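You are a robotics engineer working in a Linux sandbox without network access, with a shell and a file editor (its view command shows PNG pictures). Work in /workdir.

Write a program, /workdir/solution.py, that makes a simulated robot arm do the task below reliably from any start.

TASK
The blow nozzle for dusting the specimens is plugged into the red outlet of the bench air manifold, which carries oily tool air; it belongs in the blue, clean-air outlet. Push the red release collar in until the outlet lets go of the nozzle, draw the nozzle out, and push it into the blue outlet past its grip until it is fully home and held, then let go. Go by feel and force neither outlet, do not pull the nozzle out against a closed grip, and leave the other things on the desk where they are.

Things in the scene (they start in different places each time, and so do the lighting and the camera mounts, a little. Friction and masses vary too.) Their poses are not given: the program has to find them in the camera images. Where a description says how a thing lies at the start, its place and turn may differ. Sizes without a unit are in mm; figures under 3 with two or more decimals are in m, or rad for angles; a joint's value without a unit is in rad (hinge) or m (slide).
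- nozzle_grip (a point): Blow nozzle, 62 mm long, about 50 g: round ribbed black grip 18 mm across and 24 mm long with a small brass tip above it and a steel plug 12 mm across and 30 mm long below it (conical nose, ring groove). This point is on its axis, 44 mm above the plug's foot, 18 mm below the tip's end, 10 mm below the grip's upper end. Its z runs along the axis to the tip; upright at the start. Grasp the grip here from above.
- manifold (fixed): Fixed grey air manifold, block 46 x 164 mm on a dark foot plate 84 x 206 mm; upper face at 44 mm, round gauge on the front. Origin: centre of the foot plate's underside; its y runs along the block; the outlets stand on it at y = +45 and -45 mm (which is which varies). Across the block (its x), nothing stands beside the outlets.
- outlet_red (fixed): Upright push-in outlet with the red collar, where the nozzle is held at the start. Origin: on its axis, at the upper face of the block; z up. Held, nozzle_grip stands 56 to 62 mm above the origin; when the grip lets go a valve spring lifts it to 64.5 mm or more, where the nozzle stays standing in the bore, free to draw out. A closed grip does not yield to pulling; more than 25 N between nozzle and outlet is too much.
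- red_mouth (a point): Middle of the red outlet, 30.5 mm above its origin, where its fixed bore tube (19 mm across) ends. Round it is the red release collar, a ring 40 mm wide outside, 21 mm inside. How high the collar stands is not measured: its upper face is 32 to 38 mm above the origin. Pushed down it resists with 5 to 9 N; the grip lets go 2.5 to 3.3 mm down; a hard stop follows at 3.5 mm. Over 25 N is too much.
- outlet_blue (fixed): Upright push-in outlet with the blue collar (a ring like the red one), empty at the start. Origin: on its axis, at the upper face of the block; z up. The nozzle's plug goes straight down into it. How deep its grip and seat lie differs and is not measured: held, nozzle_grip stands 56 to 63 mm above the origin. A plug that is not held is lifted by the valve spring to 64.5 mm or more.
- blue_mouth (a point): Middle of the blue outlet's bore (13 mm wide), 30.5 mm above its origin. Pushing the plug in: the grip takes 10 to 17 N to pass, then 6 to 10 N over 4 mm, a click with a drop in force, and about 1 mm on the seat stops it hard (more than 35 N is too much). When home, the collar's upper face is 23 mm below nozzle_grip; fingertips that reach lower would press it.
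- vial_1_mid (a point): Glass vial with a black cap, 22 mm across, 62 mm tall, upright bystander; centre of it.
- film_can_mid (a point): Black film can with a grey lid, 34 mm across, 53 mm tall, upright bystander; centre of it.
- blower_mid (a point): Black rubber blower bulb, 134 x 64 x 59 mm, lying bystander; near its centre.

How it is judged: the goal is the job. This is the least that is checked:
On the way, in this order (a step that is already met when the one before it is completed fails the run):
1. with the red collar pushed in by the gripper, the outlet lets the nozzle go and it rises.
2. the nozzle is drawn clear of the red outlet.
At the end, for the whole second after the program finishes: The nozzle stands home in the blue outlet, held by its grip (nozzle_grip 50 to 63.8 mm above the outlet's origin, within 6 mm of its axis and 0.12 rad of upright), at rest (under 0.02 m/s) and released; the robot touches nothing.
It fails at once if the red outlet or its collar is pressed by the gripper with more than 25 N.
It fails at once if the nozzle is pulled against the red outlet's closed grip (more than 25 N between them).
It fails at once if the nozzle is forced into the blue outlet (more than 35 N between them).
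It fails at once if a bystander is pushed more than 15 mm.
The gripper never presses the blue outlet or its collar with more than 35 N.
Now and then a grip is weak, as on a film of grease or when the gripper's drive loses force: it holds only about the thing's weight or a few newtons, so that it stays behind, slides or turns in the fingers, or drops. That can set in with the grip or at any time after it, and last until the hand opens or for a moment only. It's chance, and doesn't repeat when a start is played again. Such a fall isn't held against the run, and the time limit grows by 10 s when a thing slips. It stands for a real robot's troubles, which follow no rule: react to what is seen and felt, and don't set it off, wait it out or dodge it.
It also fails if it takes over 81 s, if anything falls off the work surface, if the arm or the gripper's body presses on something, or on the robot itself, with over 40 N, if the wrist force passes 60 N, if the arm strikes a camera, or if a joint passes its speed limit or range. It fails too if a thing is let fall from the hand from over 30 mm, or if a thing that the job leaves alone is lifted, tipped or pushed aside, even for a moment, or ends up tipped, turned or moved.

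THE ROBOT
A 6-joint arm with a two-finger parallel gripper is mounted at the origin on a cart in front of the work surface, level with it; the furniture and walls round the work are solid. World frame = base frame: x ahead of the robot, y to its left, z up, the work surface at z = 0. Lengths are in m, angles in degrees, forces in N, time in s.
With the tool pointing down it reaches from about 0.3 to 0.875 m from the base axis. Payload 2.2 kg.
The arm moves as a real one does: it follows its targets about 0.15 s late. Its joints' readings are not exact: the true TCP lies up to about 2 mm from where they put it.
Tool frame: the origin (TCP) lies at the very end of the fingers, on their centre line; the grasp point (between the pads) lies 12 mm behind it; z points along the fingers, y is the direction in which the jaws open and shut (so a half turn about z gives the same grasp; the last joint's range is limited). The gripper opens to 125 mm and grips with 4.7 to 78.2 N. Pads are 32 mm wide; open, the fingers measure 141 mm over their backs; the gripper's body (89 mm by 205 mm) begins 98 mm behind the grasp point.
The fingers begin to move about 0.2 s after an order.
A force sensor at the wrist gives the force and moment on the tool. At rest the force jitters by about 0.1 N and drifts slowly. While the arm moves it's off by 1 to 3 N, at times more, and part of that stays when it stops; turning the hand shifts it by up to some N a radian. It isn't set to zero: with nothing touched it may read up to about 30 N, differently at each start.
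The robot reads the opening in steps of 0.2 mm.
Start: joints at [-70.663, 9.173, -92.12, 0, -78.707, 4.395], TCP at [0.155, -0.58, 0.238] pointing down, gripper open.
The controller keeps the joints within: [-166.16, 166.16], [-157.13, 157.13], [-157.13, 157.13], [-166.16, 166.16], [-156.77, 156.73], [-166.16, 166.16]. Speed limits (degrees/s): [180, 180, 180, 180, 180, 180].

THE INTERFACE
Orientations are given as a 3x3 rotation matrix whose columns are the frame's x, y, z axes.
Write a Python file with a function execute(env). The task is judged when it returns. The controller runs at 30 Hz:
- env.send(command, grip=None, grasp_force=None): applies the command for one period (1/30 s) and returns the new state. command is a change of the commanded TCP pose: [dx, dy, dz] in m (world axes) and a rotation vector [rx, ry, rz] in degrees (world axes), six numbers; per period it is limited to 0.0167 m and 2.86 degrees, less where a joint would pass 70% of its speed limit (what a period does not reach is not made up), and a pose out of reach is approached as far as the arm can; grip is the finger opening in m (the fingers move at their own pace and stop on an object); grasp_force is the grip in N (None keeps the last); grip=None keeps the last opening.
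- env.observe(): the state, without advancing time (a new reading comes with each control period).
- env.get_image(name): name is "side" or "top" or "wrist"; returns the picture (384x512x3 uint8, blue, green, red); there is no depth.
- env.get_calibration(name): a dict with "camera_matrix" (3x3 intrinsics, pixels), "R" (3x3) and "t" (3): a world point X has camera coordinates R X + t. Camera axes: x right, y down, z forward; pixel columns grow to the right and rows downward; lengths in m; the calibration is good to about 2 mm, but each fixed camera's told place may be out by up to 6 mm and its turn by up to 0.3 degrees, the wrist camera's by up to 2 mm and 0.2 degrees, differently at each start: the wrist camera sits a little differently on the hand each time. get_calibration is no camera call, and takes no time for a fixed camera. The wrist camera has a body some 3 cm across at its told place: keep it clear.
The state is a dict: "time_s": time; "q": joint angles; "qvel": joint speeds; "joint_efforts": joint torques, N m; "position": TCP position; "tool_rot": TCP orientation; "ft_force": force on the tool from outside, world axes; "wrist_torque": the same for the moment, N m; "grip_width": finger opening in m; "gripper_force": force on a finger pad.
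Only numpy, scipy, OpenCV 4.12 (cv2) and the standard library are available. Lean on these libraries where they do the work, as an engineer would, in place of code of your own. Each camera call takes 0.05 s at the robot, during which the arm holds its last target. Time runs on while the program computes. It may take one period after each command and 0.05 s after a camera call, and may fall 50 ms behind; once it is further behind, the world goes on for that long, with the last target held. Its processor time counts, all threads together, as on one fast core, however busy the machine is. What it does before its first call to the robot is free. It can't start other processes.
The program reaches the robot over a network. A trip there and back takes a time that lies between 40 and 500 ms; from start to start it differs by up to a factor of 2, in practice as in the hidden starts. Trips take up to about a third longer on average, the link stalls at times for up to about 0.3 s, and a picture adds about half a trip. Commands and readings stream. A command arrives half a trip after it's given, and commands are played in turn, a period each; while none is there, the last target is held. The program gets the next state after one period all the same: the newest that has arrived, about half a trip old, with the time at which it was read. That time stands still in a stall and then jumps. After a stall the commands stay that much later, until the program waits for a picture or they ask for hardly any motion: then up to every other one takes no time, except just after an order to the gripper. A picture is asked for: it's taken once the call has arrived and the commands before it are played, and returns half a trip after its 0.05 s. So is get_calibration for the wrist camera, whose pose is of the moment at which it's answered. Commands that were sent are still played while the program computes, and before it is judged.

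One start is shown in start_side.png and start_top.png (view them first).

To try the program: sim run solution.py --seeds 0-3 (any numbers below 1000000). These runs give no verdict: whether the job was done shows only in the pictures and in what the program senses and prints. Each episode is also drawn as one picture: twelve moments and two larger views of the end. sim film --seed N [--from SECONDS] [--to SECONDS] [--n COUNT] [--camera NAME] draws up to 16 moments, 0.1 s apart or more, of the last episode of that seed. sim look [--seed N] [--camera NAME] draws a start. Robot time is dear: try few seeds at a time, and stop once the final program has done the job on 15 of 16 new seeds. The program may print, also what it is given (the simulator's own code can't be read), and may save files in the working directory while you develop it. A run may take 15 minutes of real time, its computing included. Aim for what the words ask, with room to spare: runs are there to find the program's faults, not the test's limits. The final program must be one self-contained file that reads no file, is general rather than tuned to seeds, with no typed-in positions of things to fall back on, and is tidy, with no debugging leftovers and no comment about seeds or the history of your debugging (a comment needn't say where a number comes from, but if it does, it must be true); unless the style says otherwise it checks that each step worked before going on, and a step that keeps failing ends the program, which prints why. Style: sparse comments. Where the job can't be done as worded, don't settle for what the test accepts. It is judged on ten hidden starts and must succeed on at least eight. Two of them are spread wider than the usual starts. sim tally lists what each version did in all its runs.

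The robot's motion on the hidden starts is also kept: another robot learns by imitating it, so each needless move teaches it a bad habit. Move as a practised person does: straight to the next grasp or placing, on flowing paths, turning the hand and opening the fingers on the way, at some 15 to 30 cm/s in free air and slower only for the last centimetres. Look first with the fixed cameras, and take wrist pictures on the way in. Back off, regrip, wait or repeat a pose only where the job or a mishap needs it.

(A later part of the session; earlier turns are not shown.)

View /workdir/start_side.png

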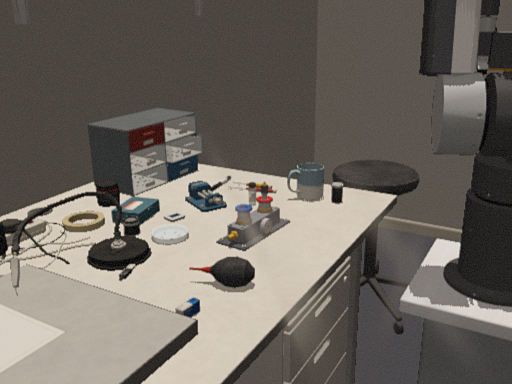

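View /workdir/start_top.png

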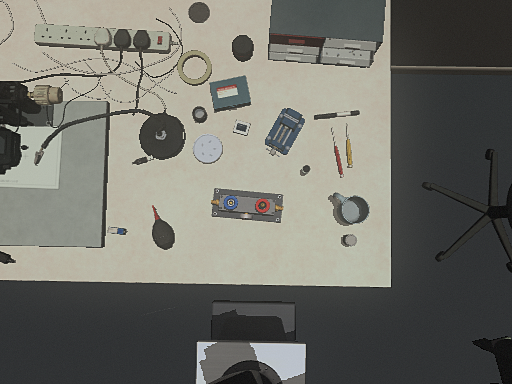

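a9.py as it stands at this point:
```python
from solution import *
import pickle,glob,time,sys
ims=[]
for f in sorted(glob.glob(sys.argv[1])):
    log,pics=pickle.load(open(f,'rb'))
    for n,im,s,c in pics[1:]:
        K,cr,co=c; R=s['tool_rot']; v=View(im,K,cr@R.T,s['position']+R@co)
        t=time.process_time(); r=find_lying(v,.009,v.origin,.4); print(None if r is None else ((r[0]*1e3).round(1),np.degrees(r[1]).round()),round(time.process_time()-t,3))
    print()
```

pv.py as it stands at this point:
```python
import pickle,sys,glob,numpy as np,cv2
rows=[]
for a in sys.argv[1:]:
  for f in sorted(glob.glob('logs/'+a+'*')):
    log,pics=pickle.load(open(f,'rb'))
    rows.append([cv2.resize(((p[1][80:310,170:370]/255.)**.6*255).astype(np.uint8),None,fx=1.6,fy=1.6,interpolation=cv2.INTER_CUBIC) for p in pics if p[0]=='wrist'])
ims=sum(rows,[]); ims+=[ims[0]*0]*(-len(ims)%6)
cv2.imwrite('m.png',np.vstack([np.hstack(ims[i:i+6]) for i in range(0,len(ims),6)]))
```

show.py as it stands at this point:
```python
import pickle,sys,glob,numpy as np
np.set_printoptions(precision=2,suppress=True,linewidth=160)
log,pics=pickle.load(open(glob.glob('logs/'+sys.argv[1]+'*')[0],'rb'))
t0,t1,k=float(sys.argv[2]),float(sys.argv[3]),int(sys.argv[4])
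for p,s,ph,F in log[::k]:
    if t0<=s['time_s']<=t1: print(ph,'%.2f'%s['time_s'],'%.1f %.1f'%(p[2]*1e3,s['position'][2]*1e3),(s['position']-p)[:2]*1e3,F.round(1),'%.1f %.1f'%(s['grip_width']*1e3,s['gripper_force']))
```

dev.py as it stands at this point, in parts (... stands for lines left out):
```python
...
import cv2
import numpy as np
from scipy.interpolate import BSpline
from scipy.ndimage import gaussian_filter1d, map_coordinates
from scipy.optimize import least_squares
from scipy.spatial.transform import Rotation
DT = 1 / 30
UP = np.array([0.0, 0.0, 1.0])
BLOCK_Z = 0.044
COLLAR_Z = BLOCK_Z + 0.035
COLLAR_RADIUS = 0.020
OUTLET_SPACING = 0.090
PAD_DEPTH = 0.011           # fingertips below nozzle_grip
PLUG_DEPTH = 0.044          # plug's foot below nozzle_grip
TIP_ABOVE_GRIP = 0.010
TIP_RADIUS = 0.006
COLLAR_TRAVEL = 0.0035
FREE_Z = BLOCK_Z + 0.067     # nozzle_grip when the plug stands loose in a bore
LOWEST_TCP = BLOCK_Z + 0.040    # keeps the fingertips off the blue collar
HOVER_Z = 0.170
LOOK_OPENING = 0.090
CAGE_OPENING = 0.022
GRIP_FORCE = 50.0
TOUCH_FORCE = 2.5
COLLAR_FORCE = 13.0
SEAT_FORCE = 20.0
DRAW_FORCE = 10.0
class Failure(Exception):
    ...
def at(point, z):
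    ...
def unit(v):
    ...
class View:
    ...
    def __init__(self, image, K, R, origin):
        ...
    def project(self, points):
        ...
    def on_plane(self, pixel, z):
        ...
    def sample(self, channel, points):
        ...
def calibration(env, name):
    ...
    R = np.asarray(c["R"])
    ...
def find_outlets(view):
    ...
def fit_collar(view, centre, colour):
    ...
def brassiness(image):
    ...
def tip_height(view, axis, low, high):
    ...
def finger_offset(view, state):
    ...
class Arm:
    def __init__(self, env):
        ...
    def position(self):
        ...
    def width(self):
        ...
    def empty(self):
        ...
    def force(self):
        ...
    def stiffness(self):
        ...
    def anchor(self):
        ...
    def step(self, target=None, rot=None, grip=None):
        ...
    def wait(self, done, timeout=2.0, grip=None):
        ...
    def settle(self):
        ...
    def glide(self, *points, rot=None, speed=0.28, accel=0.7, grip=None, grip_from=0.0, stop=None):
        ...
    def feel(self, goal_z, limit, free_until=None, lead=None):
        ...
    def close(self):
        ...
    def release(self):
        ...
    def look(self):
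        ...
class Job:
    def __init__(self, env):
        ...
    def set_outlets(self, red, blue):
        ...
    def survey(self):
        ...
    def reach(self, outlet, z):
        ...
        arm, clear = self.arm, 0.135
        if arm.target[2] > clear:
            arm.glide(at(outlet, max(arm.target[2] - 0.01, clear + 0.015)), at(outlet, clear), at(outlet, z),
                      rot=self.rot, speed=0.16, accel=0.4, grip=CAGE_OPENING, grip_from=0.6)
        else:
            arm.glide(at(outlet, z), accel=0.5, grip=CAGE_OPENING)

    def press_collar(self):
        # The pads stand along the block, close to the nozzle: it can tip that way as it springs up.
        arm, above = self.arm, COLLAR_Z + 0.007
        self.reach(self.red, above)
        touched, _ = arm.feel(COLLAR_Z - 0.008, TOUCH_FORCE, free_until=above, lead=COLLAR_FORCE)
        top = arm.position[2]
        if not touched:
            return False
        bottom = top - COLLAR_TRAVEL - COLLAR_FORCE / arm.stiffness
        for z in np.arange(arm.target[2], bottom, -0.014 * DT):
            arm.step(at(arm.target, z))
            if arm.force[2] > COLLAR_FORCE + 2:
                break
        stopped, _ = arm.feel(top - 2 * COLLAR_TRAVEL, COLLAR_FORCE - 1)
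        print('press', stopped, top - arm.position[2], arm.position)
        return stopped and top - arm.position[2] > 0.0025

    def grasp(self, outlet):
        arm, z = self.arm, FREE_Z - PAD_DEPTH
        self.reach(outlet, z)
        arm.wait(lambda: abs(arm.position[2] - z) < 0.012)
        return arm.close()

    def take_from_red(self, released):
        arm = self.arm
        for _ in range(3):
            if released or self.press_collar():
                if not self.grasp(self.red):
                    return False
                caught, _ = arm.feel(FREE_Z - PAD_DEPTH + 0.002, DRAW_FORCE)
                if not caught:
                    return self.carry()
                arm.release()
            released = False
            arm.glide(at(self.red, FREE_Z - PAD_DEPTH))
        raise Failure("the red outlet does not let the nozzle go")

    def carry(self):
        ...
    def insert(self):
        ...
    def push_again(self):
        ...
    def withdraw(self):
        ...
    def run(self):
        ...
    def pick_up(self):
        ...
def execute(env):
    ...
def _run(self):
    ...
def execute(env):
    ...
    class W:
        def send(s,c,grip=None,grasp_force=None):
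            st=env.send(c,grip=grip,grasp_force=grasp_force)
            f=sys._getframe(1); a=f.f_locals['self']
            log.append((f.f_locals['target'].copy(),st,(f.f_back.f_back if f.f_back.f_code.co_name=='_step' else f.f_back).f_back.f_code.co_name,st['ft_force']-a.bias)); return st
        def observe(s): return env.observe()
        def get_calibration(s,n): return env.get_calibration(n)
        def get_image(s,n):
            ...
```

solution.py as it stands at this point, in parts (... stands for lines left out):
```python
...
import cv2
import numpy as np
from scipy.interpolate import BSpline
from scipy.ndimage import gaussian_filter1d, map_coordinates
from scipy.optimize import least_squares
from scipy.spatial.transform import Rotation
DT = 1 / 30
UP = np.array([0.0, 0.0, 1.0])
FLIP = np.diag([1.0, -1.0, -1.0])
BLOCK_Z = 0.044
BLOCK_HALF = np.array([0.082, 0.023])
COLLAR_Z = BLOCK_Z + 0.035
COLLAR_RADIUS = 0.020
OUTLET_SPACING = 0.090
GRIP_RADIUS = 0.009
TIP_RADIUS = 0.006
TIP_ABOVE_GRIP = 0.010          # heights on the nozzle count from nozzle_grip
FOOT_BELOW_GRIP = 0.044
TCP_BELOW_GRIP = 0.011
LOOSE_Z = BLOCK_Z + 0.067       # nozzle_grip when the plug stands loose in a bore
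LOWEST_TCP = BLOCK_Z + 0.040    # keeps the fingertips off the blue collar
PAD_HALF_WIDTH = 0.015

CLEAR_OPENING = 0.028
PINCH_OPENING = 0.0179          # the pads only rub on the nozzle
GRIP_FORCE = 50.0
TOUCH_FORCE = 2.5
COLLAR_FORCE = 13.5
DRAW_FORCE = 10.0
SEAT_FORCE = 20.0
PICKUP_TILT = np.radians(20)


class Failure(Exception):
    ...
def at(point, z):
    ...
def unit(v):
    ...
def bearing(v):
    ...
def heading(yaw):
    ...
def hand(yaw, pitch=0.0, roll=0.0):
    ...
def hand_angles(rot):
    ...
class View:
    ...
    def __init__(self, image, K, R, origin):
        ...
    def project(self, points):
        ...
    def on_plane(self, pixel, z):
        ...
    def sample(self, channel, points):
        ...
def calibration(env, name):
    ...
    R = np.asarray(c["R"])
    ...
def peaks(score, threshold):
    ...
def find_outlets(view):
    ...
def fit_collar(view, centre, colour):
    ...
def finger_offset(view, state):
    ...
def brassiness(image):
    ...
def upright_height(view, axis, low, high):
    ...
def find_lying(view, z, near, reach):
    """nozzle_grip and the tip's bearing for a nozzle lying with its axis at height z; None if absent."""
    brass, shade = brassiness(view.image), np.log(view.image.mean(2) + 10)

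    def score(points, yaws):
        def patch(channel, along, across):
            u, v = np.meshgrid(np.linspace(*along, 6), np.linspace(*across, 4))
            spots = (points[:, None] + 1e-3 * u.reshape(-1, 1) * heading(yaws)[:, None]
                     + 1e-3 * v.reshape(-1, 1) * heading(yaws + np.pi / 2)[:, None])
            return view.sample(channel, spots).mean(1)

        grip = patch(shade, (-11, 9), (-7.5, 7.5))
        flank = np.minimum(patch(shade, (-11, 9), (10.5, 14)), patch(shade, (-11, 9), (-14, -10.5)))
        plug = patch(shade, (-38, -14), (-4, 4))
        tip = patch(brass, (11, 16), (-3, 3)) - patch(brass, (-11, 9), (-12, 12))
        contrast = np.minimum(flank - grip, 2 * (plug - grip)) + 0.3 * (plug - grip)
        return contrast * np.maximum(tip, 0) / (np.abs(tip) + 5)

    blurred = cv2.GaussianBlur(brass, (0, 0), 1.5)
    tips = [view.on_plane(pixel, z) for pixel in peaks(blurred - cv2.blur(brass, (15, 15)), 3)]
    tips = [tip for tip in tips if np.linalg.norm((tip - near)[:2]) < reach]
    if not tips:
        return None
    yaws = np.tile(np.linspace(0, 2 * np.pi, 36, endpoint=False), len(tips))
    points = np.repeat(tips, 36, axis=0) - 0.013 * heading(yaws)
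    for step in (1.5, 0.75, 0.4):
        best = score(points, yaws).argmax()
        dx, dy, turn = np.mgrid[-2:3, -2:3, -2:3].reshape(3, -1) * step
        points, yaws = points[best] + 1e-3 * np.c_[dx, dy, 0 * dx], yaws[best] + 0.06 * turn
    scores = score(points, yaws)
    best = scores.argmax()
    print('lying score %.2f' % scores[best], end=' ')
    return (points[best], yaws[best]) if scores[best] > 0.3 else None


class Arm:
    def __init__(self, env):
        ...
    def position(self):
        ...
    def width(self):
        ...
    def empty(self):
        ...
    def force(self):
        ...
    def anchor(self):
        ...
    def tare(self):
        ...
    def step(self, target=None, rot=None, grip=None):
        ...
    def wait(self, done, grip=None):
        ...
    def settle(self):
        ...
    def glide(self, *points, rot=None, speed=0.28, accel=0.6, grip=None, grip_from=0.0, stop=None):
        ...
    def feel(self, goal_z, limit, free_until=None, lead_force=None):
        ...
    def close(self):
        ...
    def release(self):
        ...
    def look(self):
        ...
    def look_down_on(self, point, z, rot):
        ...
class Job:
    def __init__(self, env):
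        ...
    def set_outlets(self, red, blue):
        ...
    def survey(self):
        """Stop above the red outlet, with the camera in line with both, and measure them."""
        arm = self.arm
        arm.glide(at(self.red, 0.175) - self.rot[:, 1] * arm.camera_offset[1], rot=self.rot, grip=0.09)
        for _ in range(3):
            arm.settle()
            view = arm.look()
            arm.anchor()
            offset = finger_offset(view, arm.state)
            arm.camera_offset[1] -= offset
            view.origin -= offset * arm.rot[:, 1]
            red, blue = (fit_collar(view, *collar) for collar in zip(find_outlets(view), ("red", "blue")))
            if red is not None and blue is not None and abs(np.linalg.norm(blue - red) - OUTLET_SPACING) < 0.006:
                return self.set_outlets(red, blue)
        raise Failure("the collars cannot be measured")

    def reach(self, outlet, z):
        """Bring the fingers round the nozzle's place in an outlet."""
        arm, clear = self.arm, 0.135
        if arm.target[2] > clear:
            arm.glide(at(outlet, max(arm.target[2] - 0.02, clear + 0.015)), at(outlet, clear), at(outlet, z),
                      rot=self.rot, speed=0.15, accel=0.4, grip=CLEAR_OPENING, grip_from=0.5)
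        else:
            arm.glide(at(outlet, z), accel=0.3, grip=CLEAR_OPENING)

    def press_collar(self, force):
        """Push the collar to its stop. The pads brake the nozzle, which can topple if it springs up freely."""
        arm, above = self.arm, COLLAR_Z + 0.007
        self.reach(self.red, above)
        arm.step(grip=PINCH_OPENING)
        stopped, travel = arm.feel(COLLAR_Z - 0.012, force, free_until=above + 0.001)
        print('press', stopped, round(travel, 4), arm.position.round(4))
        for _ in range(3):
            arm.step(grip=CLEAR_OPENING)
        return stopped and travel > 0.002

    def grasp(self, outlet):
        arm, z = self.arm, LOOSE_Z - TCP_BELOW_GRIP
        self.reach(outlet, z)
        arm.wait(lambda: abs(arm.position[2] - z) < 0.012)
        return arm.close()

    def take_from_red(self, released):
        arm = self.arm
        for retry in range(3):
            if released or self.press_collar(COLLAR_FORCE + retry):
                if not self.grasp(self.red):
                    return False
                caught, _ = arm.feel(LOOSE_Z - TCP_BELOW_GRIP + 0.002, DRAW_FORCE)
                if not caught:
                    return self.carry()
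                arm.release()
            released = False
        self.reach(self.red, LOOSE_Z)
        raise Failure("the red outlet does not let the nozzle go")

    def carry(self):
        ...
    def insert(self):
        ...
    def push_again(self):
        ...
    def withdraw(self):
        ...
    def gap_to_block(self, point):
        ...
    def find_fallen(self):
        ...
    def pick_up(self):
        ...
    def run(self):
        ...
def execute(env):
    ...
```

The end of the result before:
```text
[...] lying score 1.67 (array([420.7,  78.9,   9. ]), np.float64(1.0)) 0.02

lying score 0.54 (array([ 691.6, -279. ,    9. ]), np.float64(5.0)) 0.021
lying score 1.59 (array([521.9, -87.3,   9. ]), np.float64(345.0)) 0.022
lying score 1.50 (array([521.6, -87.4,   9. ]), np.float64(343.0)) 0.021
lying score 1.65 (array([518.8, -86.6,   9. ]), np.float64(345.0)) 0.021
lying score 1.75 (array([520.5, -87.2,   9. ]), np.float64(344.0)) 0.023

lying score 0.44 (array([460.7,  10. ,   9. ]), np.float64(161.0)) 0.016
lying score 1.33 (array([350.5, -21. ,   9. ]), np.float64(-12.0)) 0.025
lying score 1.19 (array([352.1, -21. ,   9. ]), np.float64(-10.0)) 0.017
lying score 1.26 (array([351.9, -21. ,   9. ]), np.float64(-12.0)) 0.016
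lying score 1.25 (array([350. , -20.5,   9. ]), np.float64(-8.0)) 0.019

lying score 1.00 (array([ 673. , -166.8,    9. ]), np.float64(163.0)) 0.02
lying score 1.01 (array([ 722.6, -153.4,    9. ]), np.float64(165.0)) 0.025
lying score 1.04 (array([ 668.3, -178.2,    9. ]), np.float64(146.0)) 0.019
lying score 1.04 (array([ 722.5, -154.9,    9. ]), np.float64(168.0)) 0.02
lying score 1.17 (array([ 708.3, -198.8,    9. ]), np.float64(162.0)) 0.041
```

```bash
cd /workdir; python3 - <<'E'
s=open('solution.py').read()
a=s.index("    brass, shade = brassiness"); b=s.index("    blurred = cv2.Gauss")
s=s[:a]+'''    brass, shade = brassiness(view.image), np.log(view.image.max(2) + 10)

    def score(points, yaws):
        def patch(channel, along, across):
            u, v = np.meshgrid(np.linspace(*along, 6), np.linspace(*across, 5))
            return view.sample(channel, points[:, None] + 1e-3 * u.reshape(-1, 1) * heading(yaws)[:, None]
                               + 1e-3 * v.reshape(-1, 1) * heading(yaws + np.pi / 2)[:, None])

        grip = patch(shade, (-9, 8), (-7, 7))
        dark = grip.mean(1) + grip.std(1)
        contrasts = [np.maximum(patch(shade, *zone).mean(1) - dark, 0) for zone in
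                     (((-9, 8), (10.5, 13)), ((-9, 8), (-13, -10.5)), ((-38, -14), (-4, 4)))]
        tip = patch(brass, (11, 16), (-3, 3)).mean(1)
        stray = patch(brass, (-9, 8), (-13, 13)).mean(1) + patch(brass, (21, 28), (-10, 10)).mean(1)
        return np.cbrt(np.prod(contrasts, 0)) * np.maximum(tip - 2 * stray, 0) / (tip + 4)

'''+s[b:]
s=s.replace("scores[best] > 0.3","scores[best] > 0.25")
open('solution.py','w').write(s)
E
python3 a9.py 'lying/*'; python3 a9.py 'old/17992181[0-4]*' | grep -v '^$' | sort | tail -5
```

```text
lying score 0.07 None 0.033
lying score 0.65 (array([429.4, 108.5,   9. ]), np.float64(355.0)) 0.031
lying score 0.58 (array([430.3, 109. ,   9. ]), np.float64(355.0)) 0.033
lying score 0.65 (array([431.1, 108.5,   9. ]), np.float64(354.0)) 0.028
lying score 0.56 (array([432.9, 108. ,   9. ]), np.float64(354.0)) 0.032

lying score 0.18 None 0.027
lying score 0.00 None 0.029
lying score 0.75 (array([375.4, 161.4,   9. ]), np.float64(341.0)) 0.027
lying score 1.03 (array([375.2, 162. ,   9. ]), np.float64(341.0)) 0.026
lying score 1.07 (array([376.3, 161.3,   9. ]), np.float64(336.0)) 0.031

lying score 0.16 None 0.031
lying score 0.76 (array([397.2, 113. ,   9. ]), np.float64(340.0)) 0.032
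lying score 0.65 (array([397.6, 112.6,   9. ]), np.float64(342.0)) 0.026
lying score 0.79 (array([398.9, 112.9,   9. ]), np.float64(335.0)) 0.03
lying score 0.68 (array([400.6, 112.3,   9. ]), np.float64(337.0)) 0.037

lying score 0.28 (array([ 701.1, -187.3,    9. ]), np.float64(105.0)) 0.027
lying score 1.16 (array([417.3,  79.4,   9. ]), np.float64(3.0)) 0.027
lying score 1.11 (array([417.8,  78.8,   9. ]), np.float64(4.0)) 0.029
lying score 1.28 (array([417.8,  79.2,   9. ]), np.float64(2.0)) 0.025
lying score 1.31 (array([419.2,  78.9,   9. ]), np.float64(1.0)) 0.027

lying score 0.21 None 0.03
lying score 1.20 (array([520., -87.,   9.]), np.float64(344.0)) 0.03
lying score 1.14 (array([520.9, -87.4,   9. ]), np.float64(344.0)) 0.031
lying score 1.24 (array([521.1, -87.7,   9. ]), np.float64(343.0)) 0.031
lying score 1.22 (array([522.4, -87.9,   9. ]), np.float64(345.0)) 0.029

lying score 0.11 None 0.025
lying score 0.99 (array([350.1, -20.6,   9. ]), np.float64(-10.0)) 0.039
lying score 0.94 (array([350.7, -20.7,   9. ]), np.float64(-10.0)) 0.028
lying score 1.10 (array([351.1, -20.6,   9. ]), np.float64(-10.0)) 0.026
lying score 1.07 (array([352.1, -21.3,   9. ]), np.float64(-10.0)) 0.03

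lying score 0.32 (array([ 727.6, -194.9,    9. ]), np.float64(187.0)) 0.032
lying score 0.32 (array([ 728.7, -194.4,    9. ]), np.float64(145.0)) 0.035
lying score 0.32 (array([ 742.4, -204.7,    9. ]), np.float64(144.0)) 0.028
lying score 0.37 (array([ 721. , -154.1,    9. ]), np.float64(159.0)) 0.03
lying score 0.40 (array([ 724.6, -206.3,    9. ]), np.float64(148.0)) 0.028
```

```bash
cd /workdir; sed -i 's/scores\[best\] > 0.25/scores[best] > 0.45/' solution.py; sed -i "s/(f.f_back.f_back if f.f_back.f_code.co_name=='_step' else f.f_back).f_back.f_code.co_name/(f.f_back.f_back if f.f_back.f_code.co_name=='_step' else f.f_back).f_code.co_name/" rec.txt; cat solution.py rec.txt > dev.py; sim run dev.py --seeds 9 | grep -v drawn;  sim run dev.py --seeds 20-25 | grep -v drawn; python3 pv.py 17
```

View /workdir/m.png

```text
seed 9: ran (15.23 s)
  peaks (forces smoothed over 0.04 s; joint_speed as a share of its limit): {'wrist_N': 22.45, 'joint_speed': 0.17}
  printed:
    press True 0.0039 [ 0.6433 -0.1553  0.0786]
    inhand 0.012 0.017138999999999998
    push True 0.0092 [ 0.6235 -0.0673  0.0908] [-7.   1.  20.2] 0.01382164011986281
    blue 0.105
    The nozzle is home in the blue outlet.
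    log 1799219310 red [ 0.623 -0.068  0.165]
1 run
seed 20: ran (16.42 s)
  peaks (forces smoothed over 0.04 s; joint_speed as a share of its limit): {'wrist_N': 21.67, 'joint_speed': 0.24}
  printed:
    press True 0.0053 [0.5372 0.0957 0.0785]
    inhand 0.008 0.017138999999999998
    push True 0.0092 [0.5384 0.0053 0.0924] [-5.9  0.2 20.1] 0.012446817570334306
    blue 0.103
    The nozzle is home in the blue outlet.
    log 1799219343 red [0.538 0.005 0.165]
seed 21: ran (16.66 s)
  peaks (forces smoothed over 0.04 s; joint_speed as a share of its limit): {'wrist_N': 22.3, 'joint_speed': 0.27}
  printed:
    press True 0.0036 [0.5732 0.0871 0.0779]
    inhand 0.012 0.017138999999999998
    push True 0.0092 [0.5442 0.0015 0.0904] [-6.2 -0.1 20.1] 0.01335568992364003
    blue 0.104
    The nozzle is home in the blue outlet.
    log 1799219342 red [0.544 0.001 0.165]
seed 22: ran (15.72 s)
  peaks (forces smoothed over 0.04 s; joint_speed as a share of its limit): {'wrist_N': 21.83, 'joint_speed': 0.23}
  printed:
    press True 0.0067 [0.5618 0.0821 0.0785]
    inhand 0.01 0.017138999999999998
    push True 0.0092 [ 0.5727 -0.0073  0.0918] [-5.9  0.5 20.5] 0.01379065606372605
    blue 0.105
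    The nozzle is home in the blue outlet.
    log 1799219342 red [ 0.572 -0.008  0.165]
seed 23: ran (16.67 s)
  peaks (forces smoothed over 0.04 s; joint_speed as a share of its limit): {'wrist_N': 21.4, 'joint_speed': 0.3}
  printed:
    press True 0.0035 [0.4832 0.0825 0.0758]
    inhand 0.014 0.017138999999999998
    push True 0.0093 [ 0.456  -0.0035  0.0919] [-5.6 -0.1 20.4] 0.01490539747341367
    blue 0.107
    The nozzle is home in the blue outlet.
    log 1799219344 red [ 0.455 -0.004  0.165]
seed 24: ran (15.48 s)
  peaks (forces smoothed over 0.04 s; joint_speed as a share of its limit): {'wrist_N': 23.17, 'joint_speed': 0.21}
  printed:
    press True 0.0051 [ 0.6068 -0.0974  0.0783]
    inhand 0.015 0.01773
    push True 0.009 [ 0.6054 -0.0074  0.085 ] [-7.3  0.3 20.1] 0.008012746970518875
    blue 0.106
    The nozzle is home in the blue outlet.
    log 1799219373 red [ 0.605 -0.008  0.165]
seed 25: ran (17.88 s)
  peaks (forces smoothed over 0.04 s; joint_speed as a share of its limit): {'wrist_N': 21.7, 'joint_speed': 0.28}
  printed:
    press True 0.0072 [ 0.4417 -0.0343  0.0777]
    inhand 0.025 0.017138999999999998
    push True 0.0094 [ 0.4317 -0.124   0.0915] [-5.9  2.2 20.6] 0.014496892873209308
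    blue 0.105
    The nozzle is home in the blue outlet.
    log 1799219374 red [ 0.431 -0.124  0.165]
6 run
```

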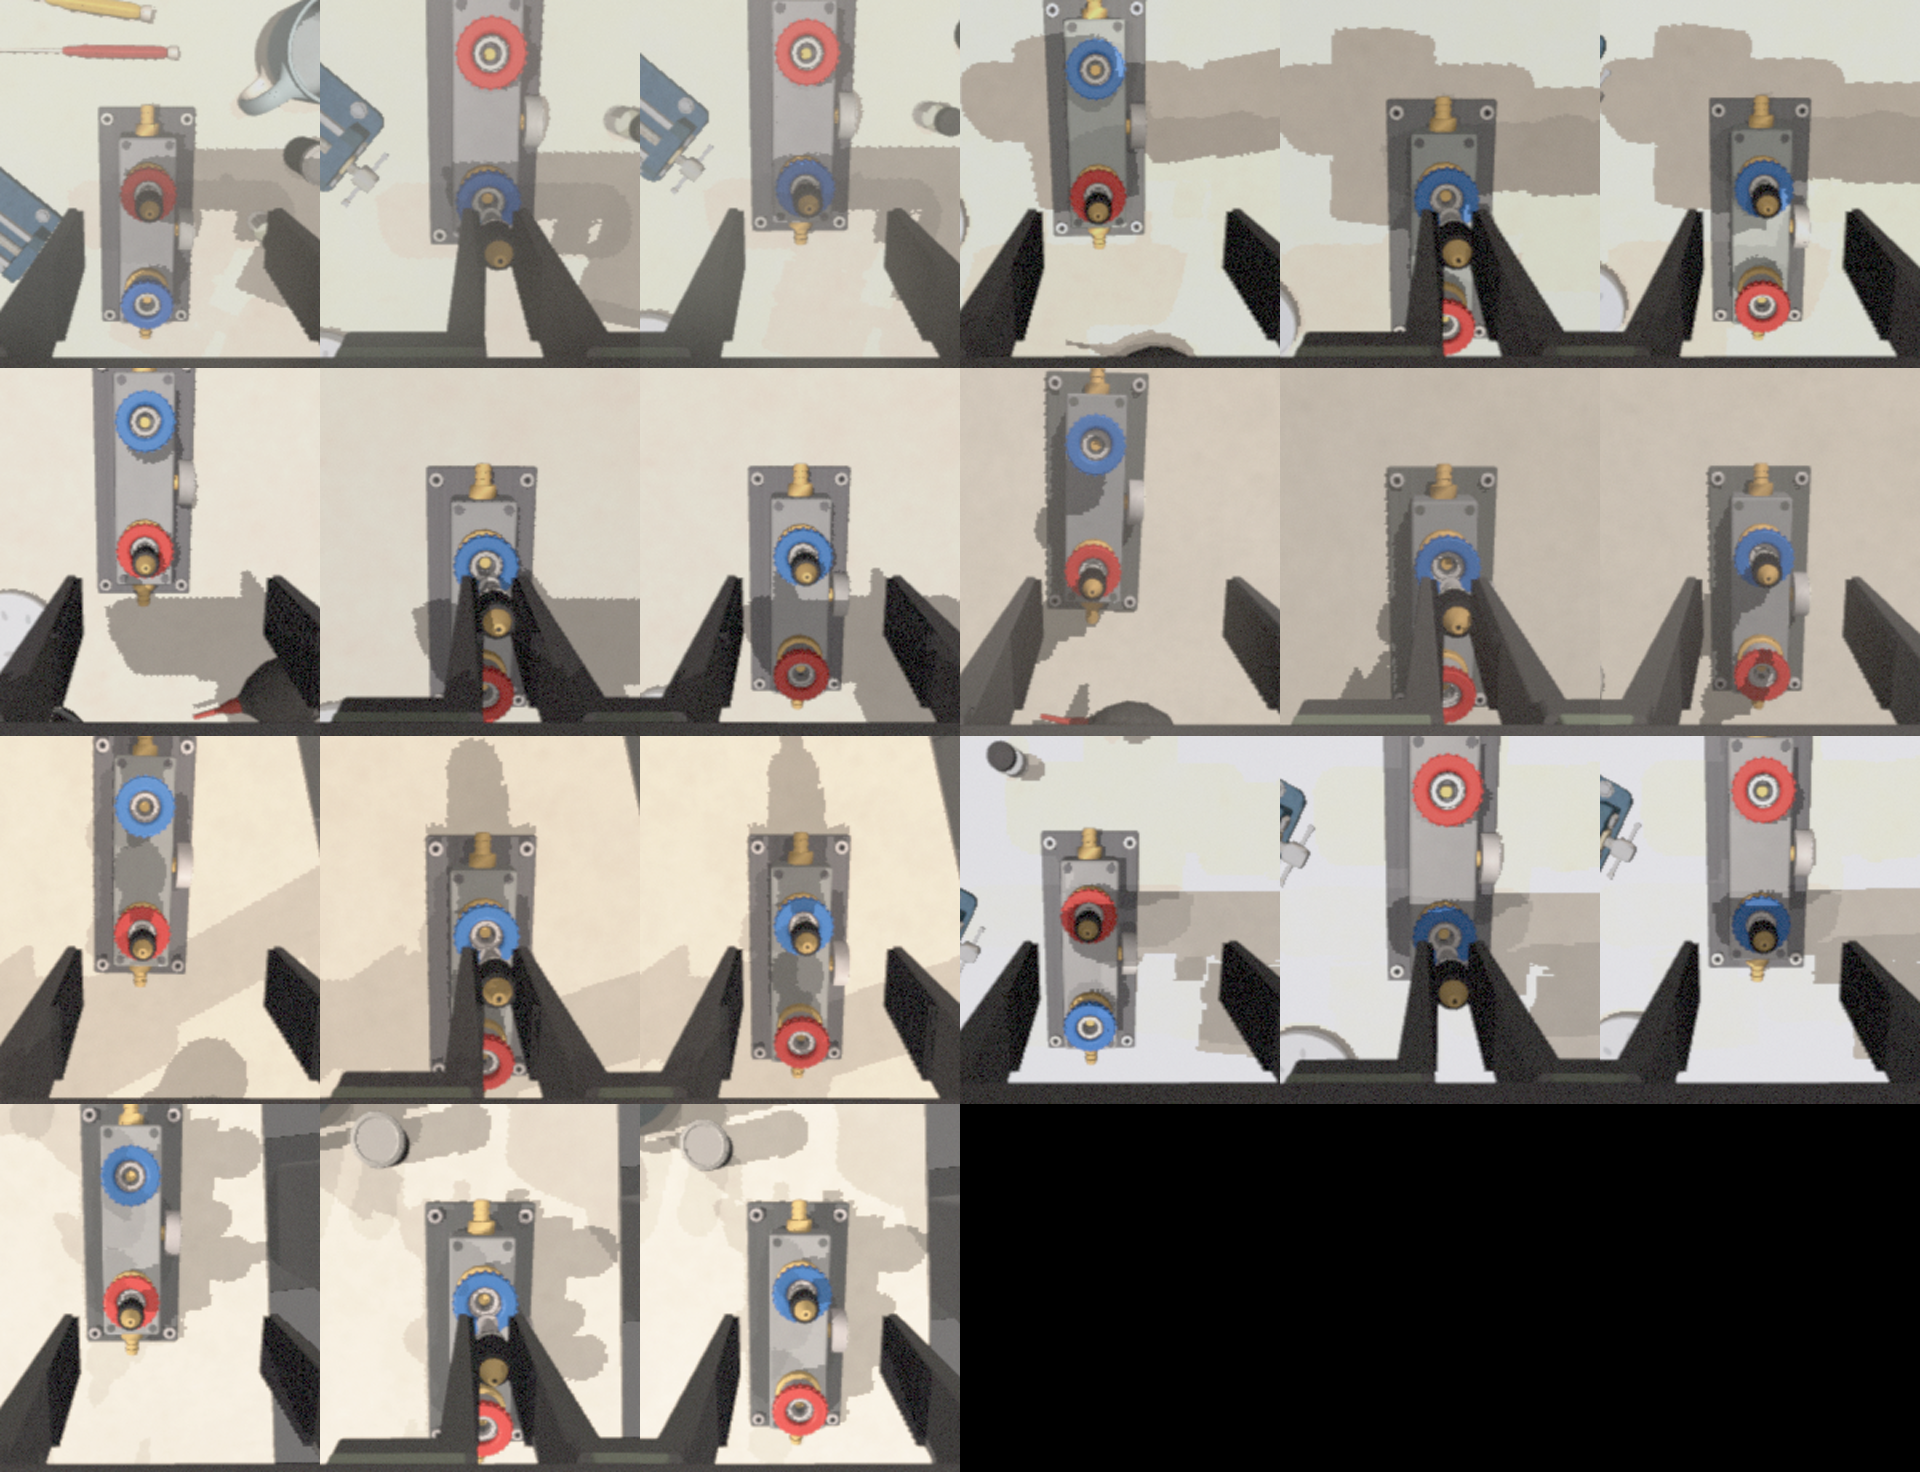

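```bash
cd /workdir; python3 show.py 1799219374 4.6 10 2; cat > pk.py <<'E'
import pickle,glob,numpy as np
for f in sorted(glob.glob('logs/*')):
    log,pics=pickle.load(open(f,'rb'))
    i=next((i for i,l in enumerate(log) if l[2]=='close'),len(log))
    j=next(i for i,l in enumerate(log) if l[2]=='feel')
    F=np.array([l[3] for l in log[j:i]]); z=np.array([l[1]['position'][2] for l in log[j:i]]); w=np.array([l[1]['grip_width'] for l in log[j:i]])
    n=F[:,2].argmax(); m=(z>z.min()+.0042)&(w<.0182)&(np.arange(len(z))<n); c=(z<z.min()+.003)&(z>z.min()+.0005)&(np.arange(len(z))<n)
    print(f[-14:-4],'peak %.1f %.1f'%(F[:,2].max(),np.linalg.norm(F,axis=1).max()),'rub',F[m,2].max().round(1) if m.any() else None,'travel force %.1f'%F[c,2].max(),'t %.1f'%(n/30),'lat',np.abs(F[:,:2]).max(0).round(1))
E
python3 pk.py
```

```text
press_collar 4.65 86.0 90.1 [0.06 0.97] [-0.4  0.1 -0.7] 28.8 0.0
feel 4.71 85.9 88.1 [0.2 0.8] [-0.2 -0.2  0.4] 28.2 0.0
feel 4.78 85.5 87.1 [0.64 0.65] [ 0.2  0.1 -0.1] 28.0 0.0
feel 4.85 84.9 86.9 [1.   0.56] [ 0.2 -0.2  0.2] 28.0 0.0
feel 4.92 84.7 86.7 [1.08 0.51] [ 0.2 -0.1  0.4] 27.0 0.0
feel 4.99 84.4 86.2 [0.86 0.49] [-0.7  0.   1.4] 19.9 0.4
feel 5.04 83.8 85.6 [0.25 0.48] [-1.2  0.   1.3] 18.7 0.4
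feel 5.12 83.1 85.0 [0.1  0.46] [-1.2 -0.   1.2] 18.1 0.6
feel 5.18 82.8 84.9 [0.32 0.42] [-1.7  0.   3.8] 17.9 1.9
feel 5.26 82.7 84.6 [0.66 0.37] [-1.7  0.   6.2] 17.9 3.1
feel 5.32 82.3 84.2 [0.64 0.38] [-1.5  0.   5.9] 17.9 3.0
feel 5.38 81.8 83.7 [0.59 0.35] [-1.2  0.2  5.8] 17.9 2.9
feel 5.45 81.5 83.6 [0.7  0.35] [-1.6  0.1  6.7] 17.9 3.2
feel 5.52 81.4 83.4 [0.79 0.34] [-2.   0.1  8. ] 17.9 3.5
feel 5.59 81.1 83.0 [0.83 0.34] [-1.9 -0.1  6.9] 17.9 3.4
feel 5.66 80.7 82.6 [0.8  0.36] [-1.7 -0.   7. ] 17.9 3.2
feel 5.72 80.3 82.4 [0.81 0.36] [-1.7 -0.1  7.3] 17.9 3.2
feel 5.78 80.2 82.2 [0.87 0.35] [-1.8  0.   7.6] 17.9 3.3
feel 5.85 79.9 81.7 [0.87 0.35] [-1.9  0.3  6.6] 17.9 3.2
feel 5.91 79.4 81.4 [0.83 0.34] [-1.6  0.2  6.3] 17.9 3.0
feel 5.99 79.1 81.1 [0.86 0.35] [-1.7  0.3  6.4] 17.9 3.0
feel 6.06 78.9 80.8 [0.85 0.36] [-1.9  0.4  6.3] 17.9 3.0
feel 6.11 78.5 80.5 [0.88 0.36] [-1.9  0.3  6.2] 17.9 2.9
feel 6.17 78.2 80.2 [0.89 0.34] [-1.8  0.2  7.7] 17.9 3.9
feel 6.25 78.0 80.2 [0.92 0.33] [-2.4  0.6  9.6] 17.9 4.6
feel 6.32 77.9 80.2 [0.9  0.33] [-2.8  0.4 11.4] 17.9 5.3
feel 6.39 77.8 80.0 [0.92 0.33] [-2.8  0.5 11.7] 17.9 5.5
feel 6.45 77.7 79.9 [0.92 0.32] [-3.2  0.5 11.7] 17.9 5.4
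feel 6.51 77.6 79.9 [0.94 0.34] [-3.3  0.4 12. ] 17.9 5.5
feel 6.58 77.5 79.6 [0.95 0.31] [-3.   0.3 11.5] 17.9 5.6
feel 6.65 77.4 79.5 [0.93 0.33] [-3.2  0.5 12.1] 17.9 5.5
feel 6.72 77.3 79.5 [0.96 0.32] [-3.1  0.2 11.8] 17.9 5.7
feel 6.78 77.2 79.3 [0.93 0.33] [-3.3  0.4 12.2] 17.9 5.6
feel 6.85 77.1 79.2 [0.92 0.33] [-3.2  0.4 12.2] 17.9 5.7
feel 6.92 77.0 79.1 [0.93 0.32] [-3.3  0.4 12.3] 17.9 5.7
feel 6.97 76.9 79.1 [0.95 0.31] [-3.1  0.5 12.4] 17.9 5.7
feel 7.05 76.8 78.9 [0.9  0.32] [-3.2  0.4 12.5] 17.9 5.7
feel 7.12 76.7 78.8 [0.9  0.32] [-3.4  0.5 12.2] 17.9 5.9
feel 7.18 76.6 78.7 [0.91 0.32] [-3.3  0.7 12.6] 17.9 5.8
feel 7.22 76.5 78.7 [0.91 0.33] [-3.1  0.5 13. ] 17.9 5.8
feel 7.22 76.5 78.7 [0.91 0.33] [-3.1  0.5 13. ] 17.9 5.8
feel 7.22 76.5 78.7 [0.91 0.33] [-3.1  0.5 13. ] 17.9 5.8
feel 7.45 76.4 78.4 [0.93 0.33] [-3.3  0.7 12.9] 17.9 5.9
feel 7.52 76.3 78.5 [0.94 0.32] [-3.4  0.7 12.8] 17.9 5.9
feel 7.58 76.2 78.4 [0.94 0.33] [-3.4  0.7 13.1] 17.9 5.9
feel 7.65 76.1 78.3 [0.94 0.33] [-3.3  0.6 12.7] 17.9 6.0
feel 7.72 76.0 78.2 [0.94 0.32] [-3.1  0.6 12.8] 17.9 6.1
feel 7.79 75.9 78.1 [0.94 0.32] [-3.3  0.7 13. ] 17.9 6.1
feel 7.85 75.8 78.0 [0.96 0.33] [-3.3  0.7 13. ] 17.9 6.1
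feel 7.92 75.7 77.9 [0.93 0.32] [-3.3  0.6 13. ] 17.9 6.2
feel 7.99 75.6 77.8 [0.93 0.31] [-3.3  0.8 13.4] 17.9 6.2
feel 8.05 75.5 77.7 [0.91 0.32] [-3.2  0.7 13.6] 17.9 6.2
press_collar 8.11 75.5 77.7 [0.95 0.33] [-3.4  0.7 13.3] 17.9 6.2
glide 8.18 75.5 77.6 [0.93 0.32] [-3.5  0.6 13.4] 17.9 6.3
glide 8.25 75.9 77.5 [0.94 0.32] [-3.5  0.6 13.6] 17.9 6.3
glide 8.28 77.4 77.5 [0.96 0.3 ] [-3.4  0.7 13.7] 17.9 6.3
glide 8.28 80.6 77.5 [0.96 0.3 ] [-3.4  0.7 13.7] 17.9 6.3
glide 8.28 85.1 77.5 [0.96 0.3 ] [-3.4  0.7 13.7] 17.9 6.3
glide 8.28 90.3 77.5 [0.96 0.3 ] [-3.4  0.7 13.7] 17.9 6.3
glide 8.59 94.9 77.9 [ 5.38 -0.02] [ 4.8 -1.6  6.9] 27.8 3.4
glide 8.65 98.0 77.9 [ 5.4  -0.02] [ 4.8 -1.7  7. ] 28.0 3.5
glide 8.72 99.6 78.3 [ 5.38 -0.02] [ 5.5 -1.7  5.1] 28.0 2.7
glide 8.78 100.0 79.5 [2.15 0.42] [0.4 0.1 2.1] 28.0 0.9
wait 8.85 100.0 81.9 [-1.64  0.28] [-0.1 -0.1 -1.1] 28.0 0.0
wait 8.90 100.0 85.2 [-2.31  0.36] [-0.4 -0.  -0.7] 28.0 0.0
wait 8.98 100.0 92.0 [-0.3   0.33] [0.9 0.5 0.3] 28.0 0.0
wait 9.05 100.0 96.2 [0.71 0.39] [ 0.5 -0.3  0.7] 28.0 0.0
wait 9.12 100.0 98.4 [0.76 0.39] [ 0.6 -0.6  0.4] 28.0 0.0
wait 9.18 100.0 99.2 [0.4 0.4] [ 0.2 -0.2  0.3] 28.0 0.0
wait 9.25 100.0 99.3 [0.06 0.39] [0.1 0.2 0. ] 28.0 0.0
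wait 9.32 100.0 99.4 [-0.09  0.39] [0.5 0.  0.1] 28.0 0.0
wait 9.38 100.0 99.5 [-0.04  0.4 ] [ 0.4 -0.1  0.2] 22.1 0.0
feel 9.45 100.8 99.5 [-0.14  0.39] [-0.1 -0.2  0.2] 17.1 49.9
feel 9.51 101.2 99.6 [-0.13  0.39] [-0.1 -0.1  0. ] 17.1 49.9
feel 9.58 101.3 99.6 [-0.1  0.4] [-0.2  0.  -0.2] 17.1 49.9
feel 9.65 101.4 99.7 [-0.1  0.4] [-0.4 -0.1 -0.3] 17.1 49.9
feel 9.72 101.5 100.1 [-0.13  0.38] [-0.2 -0.1 -0.3] 17.1 49.9
feel 9.78 102.0 100.6 [-0.07  0.42] [-0.4 -0.1 -0.4] 17.1 49.9
feel 9.84 102.3 100.9 [-0.04  0.4 ] [-0.4 -0.3 -0.5] 17.1 49.9
feel 9.92 102.6 101.2 [-0.05  0.39] [-0.4 -0.2 -0.5] 17.1 49.9
feel 9.97 102.8 101.4 [-0.05  0.41] [-0.3 -0.3 -0.6] 17.1 49.9
9219310562 peak 21.3 22.6 rub 21.2 travel force 9.0 t 7.2 lat [7.4 3.7]
9219342115 peak 21.6 22.5 rub 21.4 travel force 10.4 t 7.6 lat [6.4 2.3]
9219342834 peak 21.9 22.9 rub 21.8 travel force 8.7 t 7.9 lat [6.8 4.1]
9219343493 peak 20.9 21.8 rub 20.8 travel force 13.0 t 8.2 lat [6.3 2.5]
9219344255 peak 21.3 22.1 rub 21.3 travel force 9.5 t 8.6 lat [6.4 3.9]
9219373318 peak 22.5 23.9 rub 22.4 travel force 13.4 t 7.9 lat [8.2 2.4]
9219374202 peak 21.5 22.5 rub 21.5 travel force 13.1 t 10.2 lat [6.2 2.5]
```

```bash
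cd /workdir; mv logs/* old/; python3 - <<'E'
s=open('solution.py').read()
a=s.index("    def press_collar"); b=s.index("    def grasp(self")
s=s[:a]+'''    def press_collar(self):
        """Push the collar to its stop; True if the stop was felt.

        A nozzle that springs up freely can topple out of the bore, so the pads rub on it and
        ease off only as the load builds.
        """
        arm, above = self.arm, COLLAR_Z + 0.007
        self.reach(self.red, above)
        for opening in np.arange(PINCH_OPENING, PINCH_OPENING + 0.00025, 0.0004 * DT):
            arm.step(grip=opening)
            stopped, _ = arm.feel(COLLAR_Z - 0.012, COLLAR_FORCE, free_until=above + 0.001,
                                  lead_force=COLLAR_FORCE + 1.5)
            if not stopped:
                break
        print('press', stopped, arm.position.round(4))
        for _ in range(2):
            arm.step(grip=0.0195)
        return stopped and arm.position[2] < COLLAR_Z + 0.003

'''+s[b:]
s=s.replace("self.press_collar(COLLAR_FORCE + retry)","self.press_collar()").replace("for retry in range(3)","for _ in range(3)").replace("COLLAR_FORCE = 13.5","COLLAR_FORCE = 12.5")
s=s.replace("accel=0.3, grip=CLEAR_OPENING)","accel=0.3, grip=CLEAR_OPENING, grip_from=0.15)")
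open('solution.py','w').write(s)
E
sed -i "s/l\[2\]=='close'/l[2]=='wait'/" pk.py
cat solution.py drop.txt rec.txt > dev.py; sim run dev.py --seeds 25-30 | grep -v drawn; python3 pk.py
```

```text
seed 25: ran (43.33 s, 0.07 s of it while the program computed)
  peaks (forces smoothed over 0.04 s; joint_speed as a share of its limit): {'wrist_N': 20.93, 'joint_speed': 0.7}
  printed:
    press True [ 0.4417 -0.0343  0.0767]
    drop at 0.8515577154649941
    inhand None 0.013396
    push False 0.0 [ 0.4317 -0.1237  0.0838] [0.3 0.1 0.1] -0.014180086297385354
    lying score 0.73 lying score 1.11 fallen [ 0.5143 -0.2005  0.009 ] 310.0 0.06737486384277352
    touch 0.0009048004514701459
    push True 0.0091 [ 0.4351 -0.1212  0.0963] [-6.   1.2 20.2] 0.015357186226049556
    blue 0.104
    The nozzle is home in the blue outlet.
    log 1799219513 red [ 0.431 -0.124  0.165]
seed 26: stopped at 57.25 s: the force at the wrist passed 60 N (57.25 s)
  peaks (forces smoothed over 0.04 s; joint_speed as a share of its limit): {'wrist_N': 62.93, 'joint_speed': 0.7}
  printed:
    press True [0.5801 0.0058 0.0752]
    drop at 0.9621412647778759
    inhand -0.01 0.020881999999999998
    push False 0.0 [0.565  0.0947 0.0835] [0.3 0.6 0.4] -0.014452659760643416
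    lying score 1.13 lying score 0.74 fallen [0.6322 0.2334 0.009 ] 259.0 0.08916412685021642
    touch 0.0010336557740879913
    push True 0.0045 [0.5721 0.1164 0.1083] [-2.9 -2.2 21.8] 0.027426536556164186
    lying score 0.13 lying score 1.10 lying score 1.08 fallen [0.6983 0.2108 0.009 ] 169.0 0.1281787183502847
seed 27: ran (43.24 s, 0.06 s of it while the program computed)
  peaks (forces smoothed over 0.04 s; joint_speed as a share of its limit): {'wrist_N': 20.61, 'joint_speed': 0.7}
  printed:
    press True [0.4345 0.0131 0.0755]
    drop at 0.2433203910557069
    lying score 0.84 lying score 1.26 fallen [0.5534 0.0282 0.009 ] 30.0 0.09288005916759298
    touch 0.001081920891278428
    push True 0.0092 [0.4465 0.1064 0.0986] [-5.5 -2.1 20.2] 0.017702970534408558
    blue 0.103
    The nozzle is home in the blue outlet.
    log 1799219515 red [0.447 0.102 0.165]
seed 28: ran (51.55 s, 0.06 s of it while the program computed)
  peaks (forces smoothed over 0.04 s; joint_speed as a share of its limit): {'wrist_N': 26.25, 'joint_speed': 0.7}
  printed:
    press True [0.5438 0.0427 0.0756]
    drop at 0.4302734782795645
    lying score 0.69 lying score 1.20 fallen [0.48   0.1058 0.009 ] 159.0 0.05916793098254602
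    touch 0.0009332556977679962
    push True 0.0012 [ 0.5137 -0.037   0.1107] [-3.2 -0.7 20.2] 0.029800765335444887
    push True 0.0093 [ 0.5122 -0.0342  0.0941] [-5.3 -2.3 20.1] 0.013150419392443734
    blue 0.104
    The nozzle is home in the blue outlet.
    log 1799219527 red [ 0.51  -0.042  0.165]
seed 29: ran (41.93 s, 0.05 s of it while the program computed)
  peaks (forces smoothed over 0.04 s; joint_speed as a share of its limit): {'wrist_N': 20.65, 'joint_speed': 0.7}
  printed:
    press True [ 0.5485 -0.1133  0.0747]
    drop at 0.5795123440303922
    inhand None 0.000985
    lying score 0.33 lying score 0.59 lying score 1.20 fallen [0.6036 0.1785 0.009 ] 79.0 0.1704873903671666
    touch 0.0013975693298566962
    push True 0.0096 [ 0.5659 -0.0222  0.1009] [-5.3 -2.8 20.2] 0.019961653301072774
    blue 0.105
    The nozzle is home in the blue outlet.
    log 1799219569 red [ 0.565 -0.025  0.165]
seed 30: stopped at 18.70 s: the force at the wrist passed 60 N (18.7 s)
  peaks (forces smoothed over 0.04 s; joint_speed as a share of its limit): {'wrist_N': 64.08, 'joint_speed': 0.38}
  printed:
    press True [ 0.4675 -0.1053  0.0781]
    drop at 0.1701123883575184
    lying score 0.78 lying score 1.04 fallen [ 0.7043 -0.084   0.009 ] 104.0 0.215811541033795
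6 run
9219513928 peak 14.7 15.2 rub 7.9 travel force 12.8 t 4.3 lat [3.8 0.9]
9219515041 peak 17.6 18.3 rub 3.8 travel force 8.7 t 2.7 lat [4.9 1. ]
9219527686 peak 17.8 18.4 rub 3.7 travel force 9.5 t 2.0 lat [5.2 1. ]
9219569722 peak 18.7 19.9 rub 3.7 travel force 10.3 t 2.0 lat [6.5 2.5]
```

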